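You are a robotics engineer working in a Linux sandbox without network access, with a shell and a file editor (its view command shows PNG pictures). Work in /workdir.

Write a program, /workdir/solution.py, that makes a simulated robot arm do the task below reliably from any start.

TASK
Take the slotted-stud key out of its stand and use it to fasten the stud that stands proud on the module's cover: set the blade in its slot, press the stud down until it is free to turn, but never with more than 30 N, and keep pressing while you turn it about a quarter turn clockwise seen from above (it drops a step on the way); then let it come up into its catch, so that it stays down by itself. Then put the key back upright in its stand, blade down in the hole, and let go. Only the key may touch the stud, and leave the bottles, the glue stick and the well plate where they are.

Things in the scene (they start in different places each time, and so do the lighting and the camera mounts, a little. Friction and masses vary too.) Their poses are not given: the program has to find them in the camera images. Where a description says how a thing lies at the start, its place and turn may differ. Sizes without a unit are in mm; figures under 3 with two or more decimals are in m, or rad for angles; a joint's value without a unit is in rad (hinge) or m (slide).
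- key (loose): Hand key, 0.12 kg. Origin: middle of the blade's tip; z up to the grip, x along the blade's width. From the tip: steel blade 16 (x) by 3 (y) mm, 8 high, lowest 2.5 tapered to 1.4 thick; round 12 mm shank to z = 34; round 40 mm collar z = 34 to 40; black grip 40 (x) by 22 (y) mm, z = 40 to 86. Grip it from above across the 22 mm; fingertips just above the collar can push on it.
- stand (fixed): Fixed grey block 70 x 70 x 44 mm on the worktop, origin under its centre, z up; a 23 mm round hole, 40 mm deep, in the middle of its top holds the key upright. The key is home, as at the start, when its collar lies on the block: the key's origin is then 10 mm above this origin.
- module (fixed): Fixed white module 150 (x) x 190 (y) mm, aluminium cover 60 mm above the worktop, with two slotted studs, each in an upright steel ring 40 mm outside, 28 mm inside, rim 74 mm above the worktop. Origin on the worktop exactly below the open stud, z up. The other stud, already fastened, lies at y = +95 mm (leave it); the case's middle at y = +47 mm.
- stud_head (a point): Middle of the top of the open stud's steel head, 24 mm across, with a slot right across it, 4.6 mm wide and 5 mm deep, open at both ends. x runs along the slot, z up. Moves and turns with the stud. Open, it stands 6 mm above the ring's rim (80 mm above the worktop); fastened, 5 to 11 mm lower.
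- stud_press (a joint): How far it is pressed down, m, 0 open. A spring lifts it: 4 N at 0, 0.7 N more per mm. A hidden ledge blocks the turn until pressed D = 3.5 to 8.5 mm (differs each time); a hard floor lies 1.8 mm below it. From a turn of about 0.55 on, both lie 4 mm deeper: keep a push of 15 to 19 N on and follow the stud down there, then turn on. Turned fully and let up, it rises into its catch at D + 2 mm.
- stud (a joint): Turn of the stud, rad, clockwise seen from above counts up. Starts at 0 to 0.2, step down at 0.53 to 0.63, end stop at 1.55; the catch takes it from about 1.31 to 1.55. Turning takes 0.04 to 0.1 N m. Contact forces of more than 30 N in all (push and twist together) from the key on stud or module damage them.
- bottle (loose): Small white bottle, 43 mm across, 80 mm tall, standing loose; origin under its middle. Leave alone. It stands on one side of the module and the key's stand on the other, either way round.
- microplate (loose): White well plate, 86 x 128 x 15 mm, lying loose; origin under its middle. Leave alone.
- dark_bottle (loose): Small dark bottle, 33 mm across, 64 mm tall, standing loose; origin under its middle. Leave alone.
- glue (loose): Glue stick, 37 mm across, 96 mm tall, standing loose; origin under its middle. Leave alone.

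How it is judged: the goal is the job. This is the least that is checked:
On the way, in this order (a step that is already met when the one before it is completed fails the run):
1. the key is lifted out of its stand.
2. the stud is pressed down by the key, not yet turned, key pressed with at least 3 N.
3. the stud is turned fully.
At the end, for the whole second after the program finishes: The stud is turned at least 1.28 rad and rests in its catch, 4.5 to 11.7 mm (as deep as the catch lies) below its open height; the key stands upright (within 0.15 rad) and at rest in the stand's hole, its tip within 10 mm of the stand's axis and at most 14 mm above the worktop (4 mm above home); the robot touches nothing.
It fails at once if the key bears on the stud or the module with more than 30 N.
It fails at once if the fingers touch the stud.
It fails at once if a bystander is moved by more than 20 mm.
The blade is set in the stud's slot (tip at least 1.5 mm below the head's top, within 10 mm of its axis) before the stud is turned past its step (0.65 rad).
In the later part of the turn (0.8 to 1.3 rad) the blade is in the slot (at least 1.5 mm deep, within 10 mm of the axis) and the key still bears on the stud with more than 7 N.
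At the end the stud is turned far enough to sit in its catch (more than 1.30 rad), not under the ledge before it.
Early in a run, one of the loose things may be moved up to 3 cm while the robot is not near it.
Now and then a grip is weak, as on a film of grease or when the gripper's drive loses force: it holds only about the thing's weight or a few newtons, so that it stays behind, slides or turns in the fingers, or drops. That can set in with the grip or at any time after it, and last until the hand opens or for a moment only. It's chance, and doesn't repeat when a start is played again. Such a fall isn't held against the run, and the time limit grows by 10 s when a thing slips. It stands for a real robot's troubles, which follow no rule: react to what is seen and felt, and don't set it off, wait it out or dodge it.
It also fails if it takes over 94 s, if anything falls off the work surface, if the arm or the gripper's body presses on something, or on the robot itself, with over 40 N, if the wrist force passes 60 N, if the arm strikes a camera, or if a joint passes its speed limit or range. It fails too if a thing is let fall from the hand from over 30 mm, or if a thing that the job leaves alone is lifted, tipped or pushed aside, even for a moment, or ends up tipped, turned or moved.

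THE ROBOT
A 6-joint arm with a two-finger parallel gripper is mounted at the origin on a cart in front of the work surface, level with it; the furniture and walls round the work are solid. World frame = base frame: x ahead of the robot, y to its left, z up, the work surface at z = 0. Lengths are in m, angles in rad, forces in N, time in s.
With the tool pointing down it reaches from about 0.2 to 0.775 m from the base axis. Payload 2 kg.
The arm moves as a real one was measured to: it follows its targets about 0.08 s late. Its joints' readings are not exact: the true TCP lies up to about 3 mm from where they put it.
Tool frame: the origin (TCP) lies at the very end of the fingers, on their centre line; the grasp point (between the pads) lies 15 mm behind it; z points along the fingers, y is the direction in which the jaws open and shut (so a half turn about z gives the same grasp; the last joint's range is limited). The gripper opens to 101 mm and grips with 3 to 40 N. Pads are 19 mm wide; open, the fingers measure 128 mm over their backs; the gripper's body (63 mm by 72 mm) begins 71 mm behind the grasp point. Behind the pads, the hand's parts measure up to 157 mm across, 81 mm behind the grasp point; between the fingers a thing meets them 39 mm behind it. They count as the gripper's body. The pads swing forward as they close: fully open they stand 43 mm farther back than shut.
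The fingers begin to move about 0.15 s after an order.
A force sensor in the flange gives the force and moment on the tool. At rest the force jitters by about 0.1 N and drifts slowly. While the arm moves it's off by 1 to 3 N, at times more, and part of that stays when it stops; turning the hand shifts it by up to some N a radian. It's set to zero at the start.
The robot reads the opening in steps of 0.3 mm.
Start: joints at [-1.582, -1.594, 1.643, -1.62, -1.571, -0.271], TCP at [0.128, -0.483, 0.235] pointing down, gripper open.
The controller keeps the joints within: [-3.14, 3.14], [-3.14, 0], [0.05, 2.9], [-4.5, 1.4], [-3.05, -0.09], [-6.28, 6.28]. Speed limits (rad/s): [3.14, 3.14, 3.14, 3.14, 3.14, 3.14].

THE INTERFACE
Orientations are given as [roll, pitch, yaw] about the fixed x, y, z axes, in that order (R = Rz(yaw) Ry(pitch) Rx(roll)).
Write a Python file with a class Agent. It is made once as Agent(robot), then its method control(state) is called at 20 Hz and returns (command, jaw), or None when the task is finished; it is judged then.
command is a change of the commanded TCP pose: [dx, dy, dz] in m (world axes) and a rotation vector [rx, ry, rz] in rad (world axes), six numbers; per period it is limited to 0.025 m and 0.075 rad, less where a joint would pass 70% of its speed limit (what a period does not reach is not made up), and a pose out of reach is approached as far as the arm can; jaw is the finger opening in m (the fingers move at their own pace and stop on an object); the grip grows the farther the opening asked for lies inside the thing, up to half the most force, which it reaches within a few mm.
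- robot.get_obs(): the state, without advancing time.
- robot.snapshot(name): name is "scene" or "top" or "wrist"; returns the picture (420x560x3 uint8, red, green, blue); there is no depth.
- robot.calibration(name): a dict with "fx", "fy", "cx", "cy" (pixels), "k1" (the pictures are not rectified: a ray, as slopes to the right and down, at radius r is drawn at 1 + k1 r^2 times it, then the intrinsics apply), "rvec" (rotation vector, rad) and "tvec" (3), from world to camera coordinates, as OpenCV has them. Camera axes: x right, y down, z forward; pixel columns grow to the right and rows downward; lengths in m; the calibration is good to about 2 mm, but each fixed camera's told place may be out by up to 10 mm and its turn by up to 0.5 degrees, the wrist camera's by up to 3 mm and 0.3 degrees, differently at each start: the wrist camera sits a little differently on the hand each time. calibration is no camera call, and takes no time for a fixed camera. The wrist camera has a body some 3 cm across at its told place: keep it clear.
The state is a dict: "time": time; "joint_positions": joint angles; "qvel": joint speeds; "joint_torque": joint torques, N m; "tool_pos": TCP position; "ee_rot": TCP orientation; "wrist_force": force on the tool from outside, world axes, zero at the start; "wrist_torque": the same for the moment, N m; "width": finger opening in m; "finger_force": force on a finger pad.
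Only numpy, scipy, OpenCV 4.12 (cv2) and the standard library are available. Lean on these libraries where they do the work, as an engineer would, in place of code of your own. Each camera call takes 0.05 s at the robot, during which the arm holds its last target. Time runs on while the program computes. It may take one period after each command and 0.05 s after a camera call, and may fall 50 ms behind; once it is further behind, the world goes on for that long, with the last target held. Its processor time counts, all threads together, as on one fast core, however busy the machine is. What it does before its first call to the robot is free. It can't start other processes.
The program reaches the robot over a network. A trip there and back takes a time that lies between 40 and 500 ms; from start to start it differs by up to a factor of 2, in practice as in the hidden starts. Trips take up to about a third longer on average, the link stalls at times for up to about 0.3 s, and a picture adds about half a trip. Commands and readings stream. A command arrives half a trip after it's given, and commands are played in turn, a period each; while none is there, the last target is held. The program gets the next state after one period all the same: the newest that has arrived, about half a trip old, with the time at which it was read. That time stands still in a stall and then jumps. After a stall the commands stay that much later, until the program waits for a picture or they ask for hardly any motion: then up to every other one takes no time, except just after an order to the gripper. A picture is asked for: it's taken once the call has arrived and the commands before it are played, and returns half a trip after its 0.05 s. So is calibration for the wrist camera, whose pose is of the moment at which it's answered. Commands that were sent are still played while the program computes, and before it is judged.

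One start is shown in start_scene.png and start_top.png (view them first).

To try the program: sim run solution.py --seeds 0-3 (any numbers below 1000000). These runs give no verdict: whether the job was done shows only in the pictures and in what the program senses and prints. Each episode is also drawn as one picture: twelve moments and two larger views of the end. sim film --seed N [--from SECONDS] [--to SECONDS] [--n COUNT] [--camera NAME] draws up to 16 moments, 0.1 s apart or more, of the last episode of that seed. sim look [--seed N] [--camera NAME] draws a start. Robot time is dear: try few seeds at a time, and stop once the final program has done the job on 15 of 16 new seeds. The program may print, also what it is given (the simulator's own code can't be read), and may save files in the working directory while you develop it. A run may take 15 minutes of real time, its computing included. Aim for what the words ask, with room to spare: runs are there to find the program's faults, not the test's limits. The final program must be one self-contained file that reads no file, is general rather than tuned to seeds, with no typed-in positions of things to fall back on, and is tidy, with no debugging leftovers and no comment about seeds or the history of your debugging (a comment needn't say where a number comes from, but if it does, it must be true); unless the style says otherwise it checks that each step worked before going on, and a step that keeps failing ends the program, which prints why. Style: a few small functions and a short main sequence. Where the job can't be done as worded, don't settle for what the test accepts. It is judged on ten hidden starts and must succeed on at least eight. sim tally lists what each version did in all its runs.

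View /workdir/start_scene.png

View /workdir/start_top.png

```bash
cd /workdir; ls -la; sim --help; sim run --help; sim film --help; sim look --help; python -V; nproc
```

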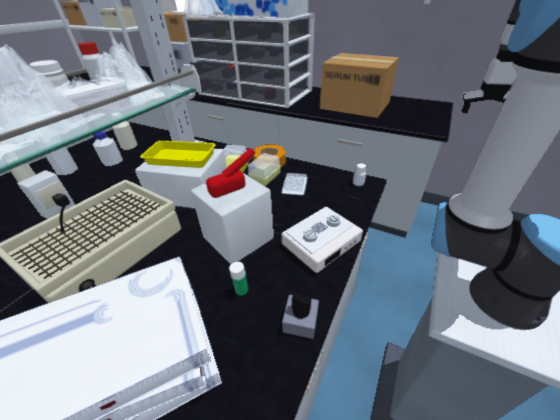

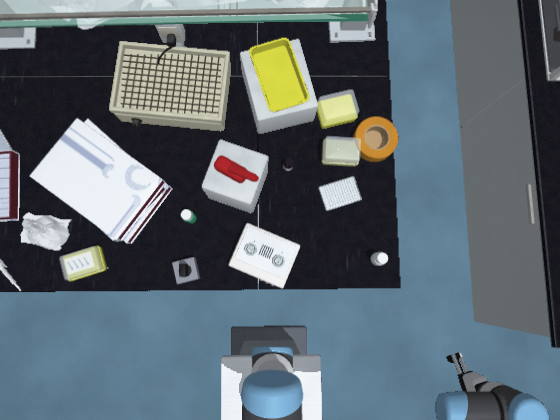

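```text
total 660
drwxr-xr-x  3 agent agent   4096 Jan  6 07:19 .
drwxr-xr-x 23 root  root    4096 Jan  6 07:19 ..
drwxr-xr-x  2 agent agent   4096 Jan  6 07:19 pics
-rw-r--r--  1 agent agent 332610 Jan  1  1970 start_scene.png
-rw-r--r--  1 agent agent 327590 Jan  1  1970 start_top.png
usage: sim [-h] {run,look,film,tally} ...

positional arguments:
  {run,look,film,tally}

options:
  -h, --help            show this help message and exit
usage: sim run [-h] [--seeds SEEDS] [--film] program

positional arguments:
  program

options:
  -h, --help     show this help message and exit
  --seeds SEEDS
  --film
usage: sim film [-h] [--seed SEED] [--from START] [--to STOP] [--n N]
                [--camera CAMERA]

options:
  -h, --help       show this help message and exit
  --seed SEED
  --from START
  --to STOP
  --n N
  --camera CAMERA
usage: sim look [-h] [--seed SEED] [--camera CAMERA]

options:
  -h, --help       show this help message and exit
  --seed SEED
  --camera CAMERA
Python 3.13.15
4
```

```bash
cd /workdir; for s in 1 2 3 4 5 6; do sim look --seed $s --camera top; done; sim look --seed 1 --camera wrist;  sim look --seed 1 --camera scene; ls pics; sim tally
```

```text
picture: /workdir/pics/look_1.png
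picture: /workdir/pics/look_2.png
picture: /workdir/pics/look_3.png
picture: /workdir/pics/look_4.png
picture: /workdir/pics/look_5.png
picture: /workdir/pics/look_6.png
picture: /workdir/pics/look_7.png
picture: /workdir/pics/look_8.png
look_1.png
look_2.png
look_3.png
look_4.png
look_5.png
look_6.png
look_7.png
look_8.png
no runs yet
```

```bash
cd /workdir; python -c "
import cv2,numpy as np
im=[cv2.imread(f'pics/look_{i}.png') for i in range(1,9)]
print([i.shape for i in im])
cv2.imwrite('m.png',np.vstack([np.hstack(im[0:3]),np.hstack(im[3:6]),np.hstack(im[6:8]+[im[0]*0])]))"
```

View /workdir/m.png

```text
[(420, 560, 3), (420, 560, 3), (420, 560, 3), (420, 560, 3), (420, 560, 3), (420, 560, 3), (420, 560, 3), (420, 560, 3)]
```

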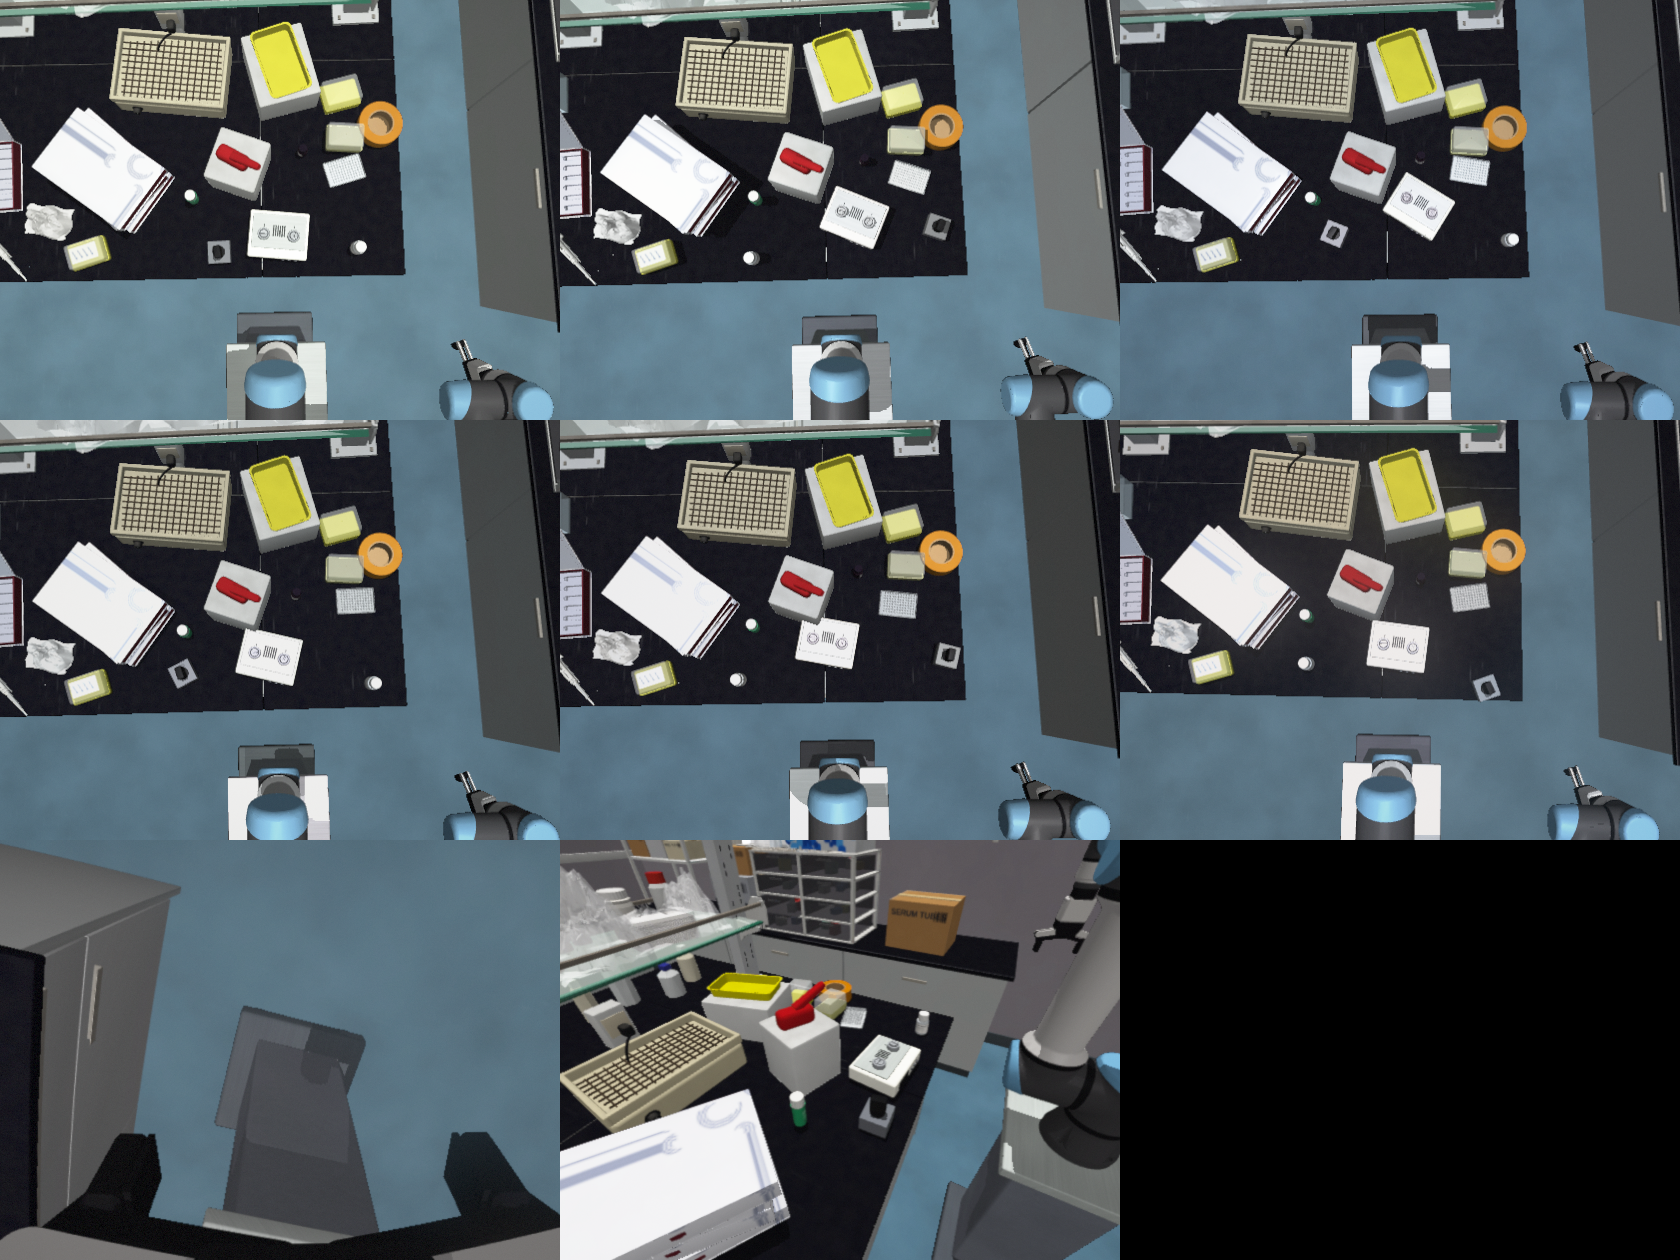

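```bash
cd /workdir; mkdir -p d; cat > probe.py <<'E'
import numpy as np, cv2, pickle, time
class Agent:
    def __init__(s, robot):
        s.r=robot; s.n=0
        o=robot.get_obs(); print(o)
        out={}
        for c in ['top','scene','wrist']:
            out[c]=(robot.snapshot(c),robot.calibration(c)); print(c,out[c][1],robot.get_obs()['time'])
        out['o']=o
        pickle.dump(out,open('d/probe.pkl','wb'))
    def control(s,st):
        s.n+=1
        print(st['time'],st['tool_pos'],st['width'])
        if s.n>14: return None
        return [0,0,0.005 if s.n<4 else 0,0,0,0],0.05
E
sim run probe.py --seeds 1
```

```text
seed 1: ran (2.56 s)
  peaks (forces smoothed over 0.04 s; joint_speed as a share of its limit): {'wrist_N': 1.08, 'joint_speed': 0.08}
  printed:
    {'time': 0.0, 'joint_positions': array([-1.582296, -1.5939  ,  1.6434  , -1.6203  , -1.5708  , -0.271296]), 'qvel': array([ 0.00020374,  0.00026401, -0.000775  , -0.0006119 ,  0.00198315,
            0.00106335]), 'joint_torque': array([  0.04387394, -21.60226632, -22.47947558,  -2.43461903,
             0.0413914 ,   0.04005094]), 'tool_pos': array([ 0.12845061, -0.48321194,  0.23499387]), 'ee_rot': array([ 3.14158813e+00, -2.55450898e-06, -1.31100000e+00]), 'wrist_force': array([0., 0., 0.]), 'wrist_torque': array([0.0131508 , 0.00876669, 0.00495536]), 'finger_force': 0.0, 'width': 0.10082}
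    top {'fx': 457.63078980013245, 'fy': 457.63078980013245, 'cx': 274.3966168120823, 'cy': 208.0369443928649, 'k1': -0.013352321387110382, 'rvec': array([ 2.14281659, -2.18393417,  0.12582694]), 'tvec': array([0.01940644, 0.57512643, 1.44901746])} 0.1083
    scene {'fx': 278.6794125402861, 'fy': 278.6794125402861, 'cx': 284.94112593254135, 'cy': 207.6633158254237, 'k1': 0.016215661806150992, 'rvec': array([ 0.62434958, -2.59249058,  1.22596533]), 'tvec': array([0.56128772, 0.21666096, 0.676662  ])} 0.2667
    wrist {'fx': 460.10788619615715, 'fy': 460.10788619615715, 'cx': 284.55142367913885, 'cy': 216.98623631812657, 'k1': -0.10376822041874577, 'rvec': array([-0.39151811,  2.99166648,  0.65440322]), 'tvec': array([0.00847829, 0.37151449, 0.62083226])} 0.4833
    0.4833 [ 0.12845061 -0.48321194  0.23499387] 0.10082
    0.5333 [ 0.12845061 -0.48321194  0.23499387] 0.10082
    0.5833 [ 0.12845136 -0.48314693  0.23503455] 0.10082
    0.6333 [ 0.12844753 -0.48297734  0.23671309] 0.10082
    0.6833 [ 0.12845251 -0.48304695  0.24035394] 0.10082
    0.7333 [ 0.12844567 -0.48313917  0.24497749] 0.09911600000000001
    0.7833 [ 0.12844833 -0.48341028  0.24866968] 0.09599200000000001
    0.8333 [ 0.12844816 -0.48342491  0.24988095] 0.09173200000000001
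    0.8833 [ 0.12844949 -0.48330983  0.25004416] 0.08662
    0.9333 [ 0.12845005 -0.4832605   0.25003028] 0.080656
    0.9833 [ 0.12845034 -0.48323568  0.25000924] 0.07412400000000001
    1.0333 [ 0.1284448  -0.48321425  0.24999626] 0.06674000000000001
    1.0833 [ 0.12845059 -0.48321375  0.24999048] 0.05878800000000001
    1.1333 [ 0.12845065 -0.48320871  0.24999506] 0.050836000000000006
    1.1833 [ 0.12845064 -0.48320975  0.24998928] 0.049984
seed 1 drawn, picture: /workdir/pics/film_1_1.png
1 run
```

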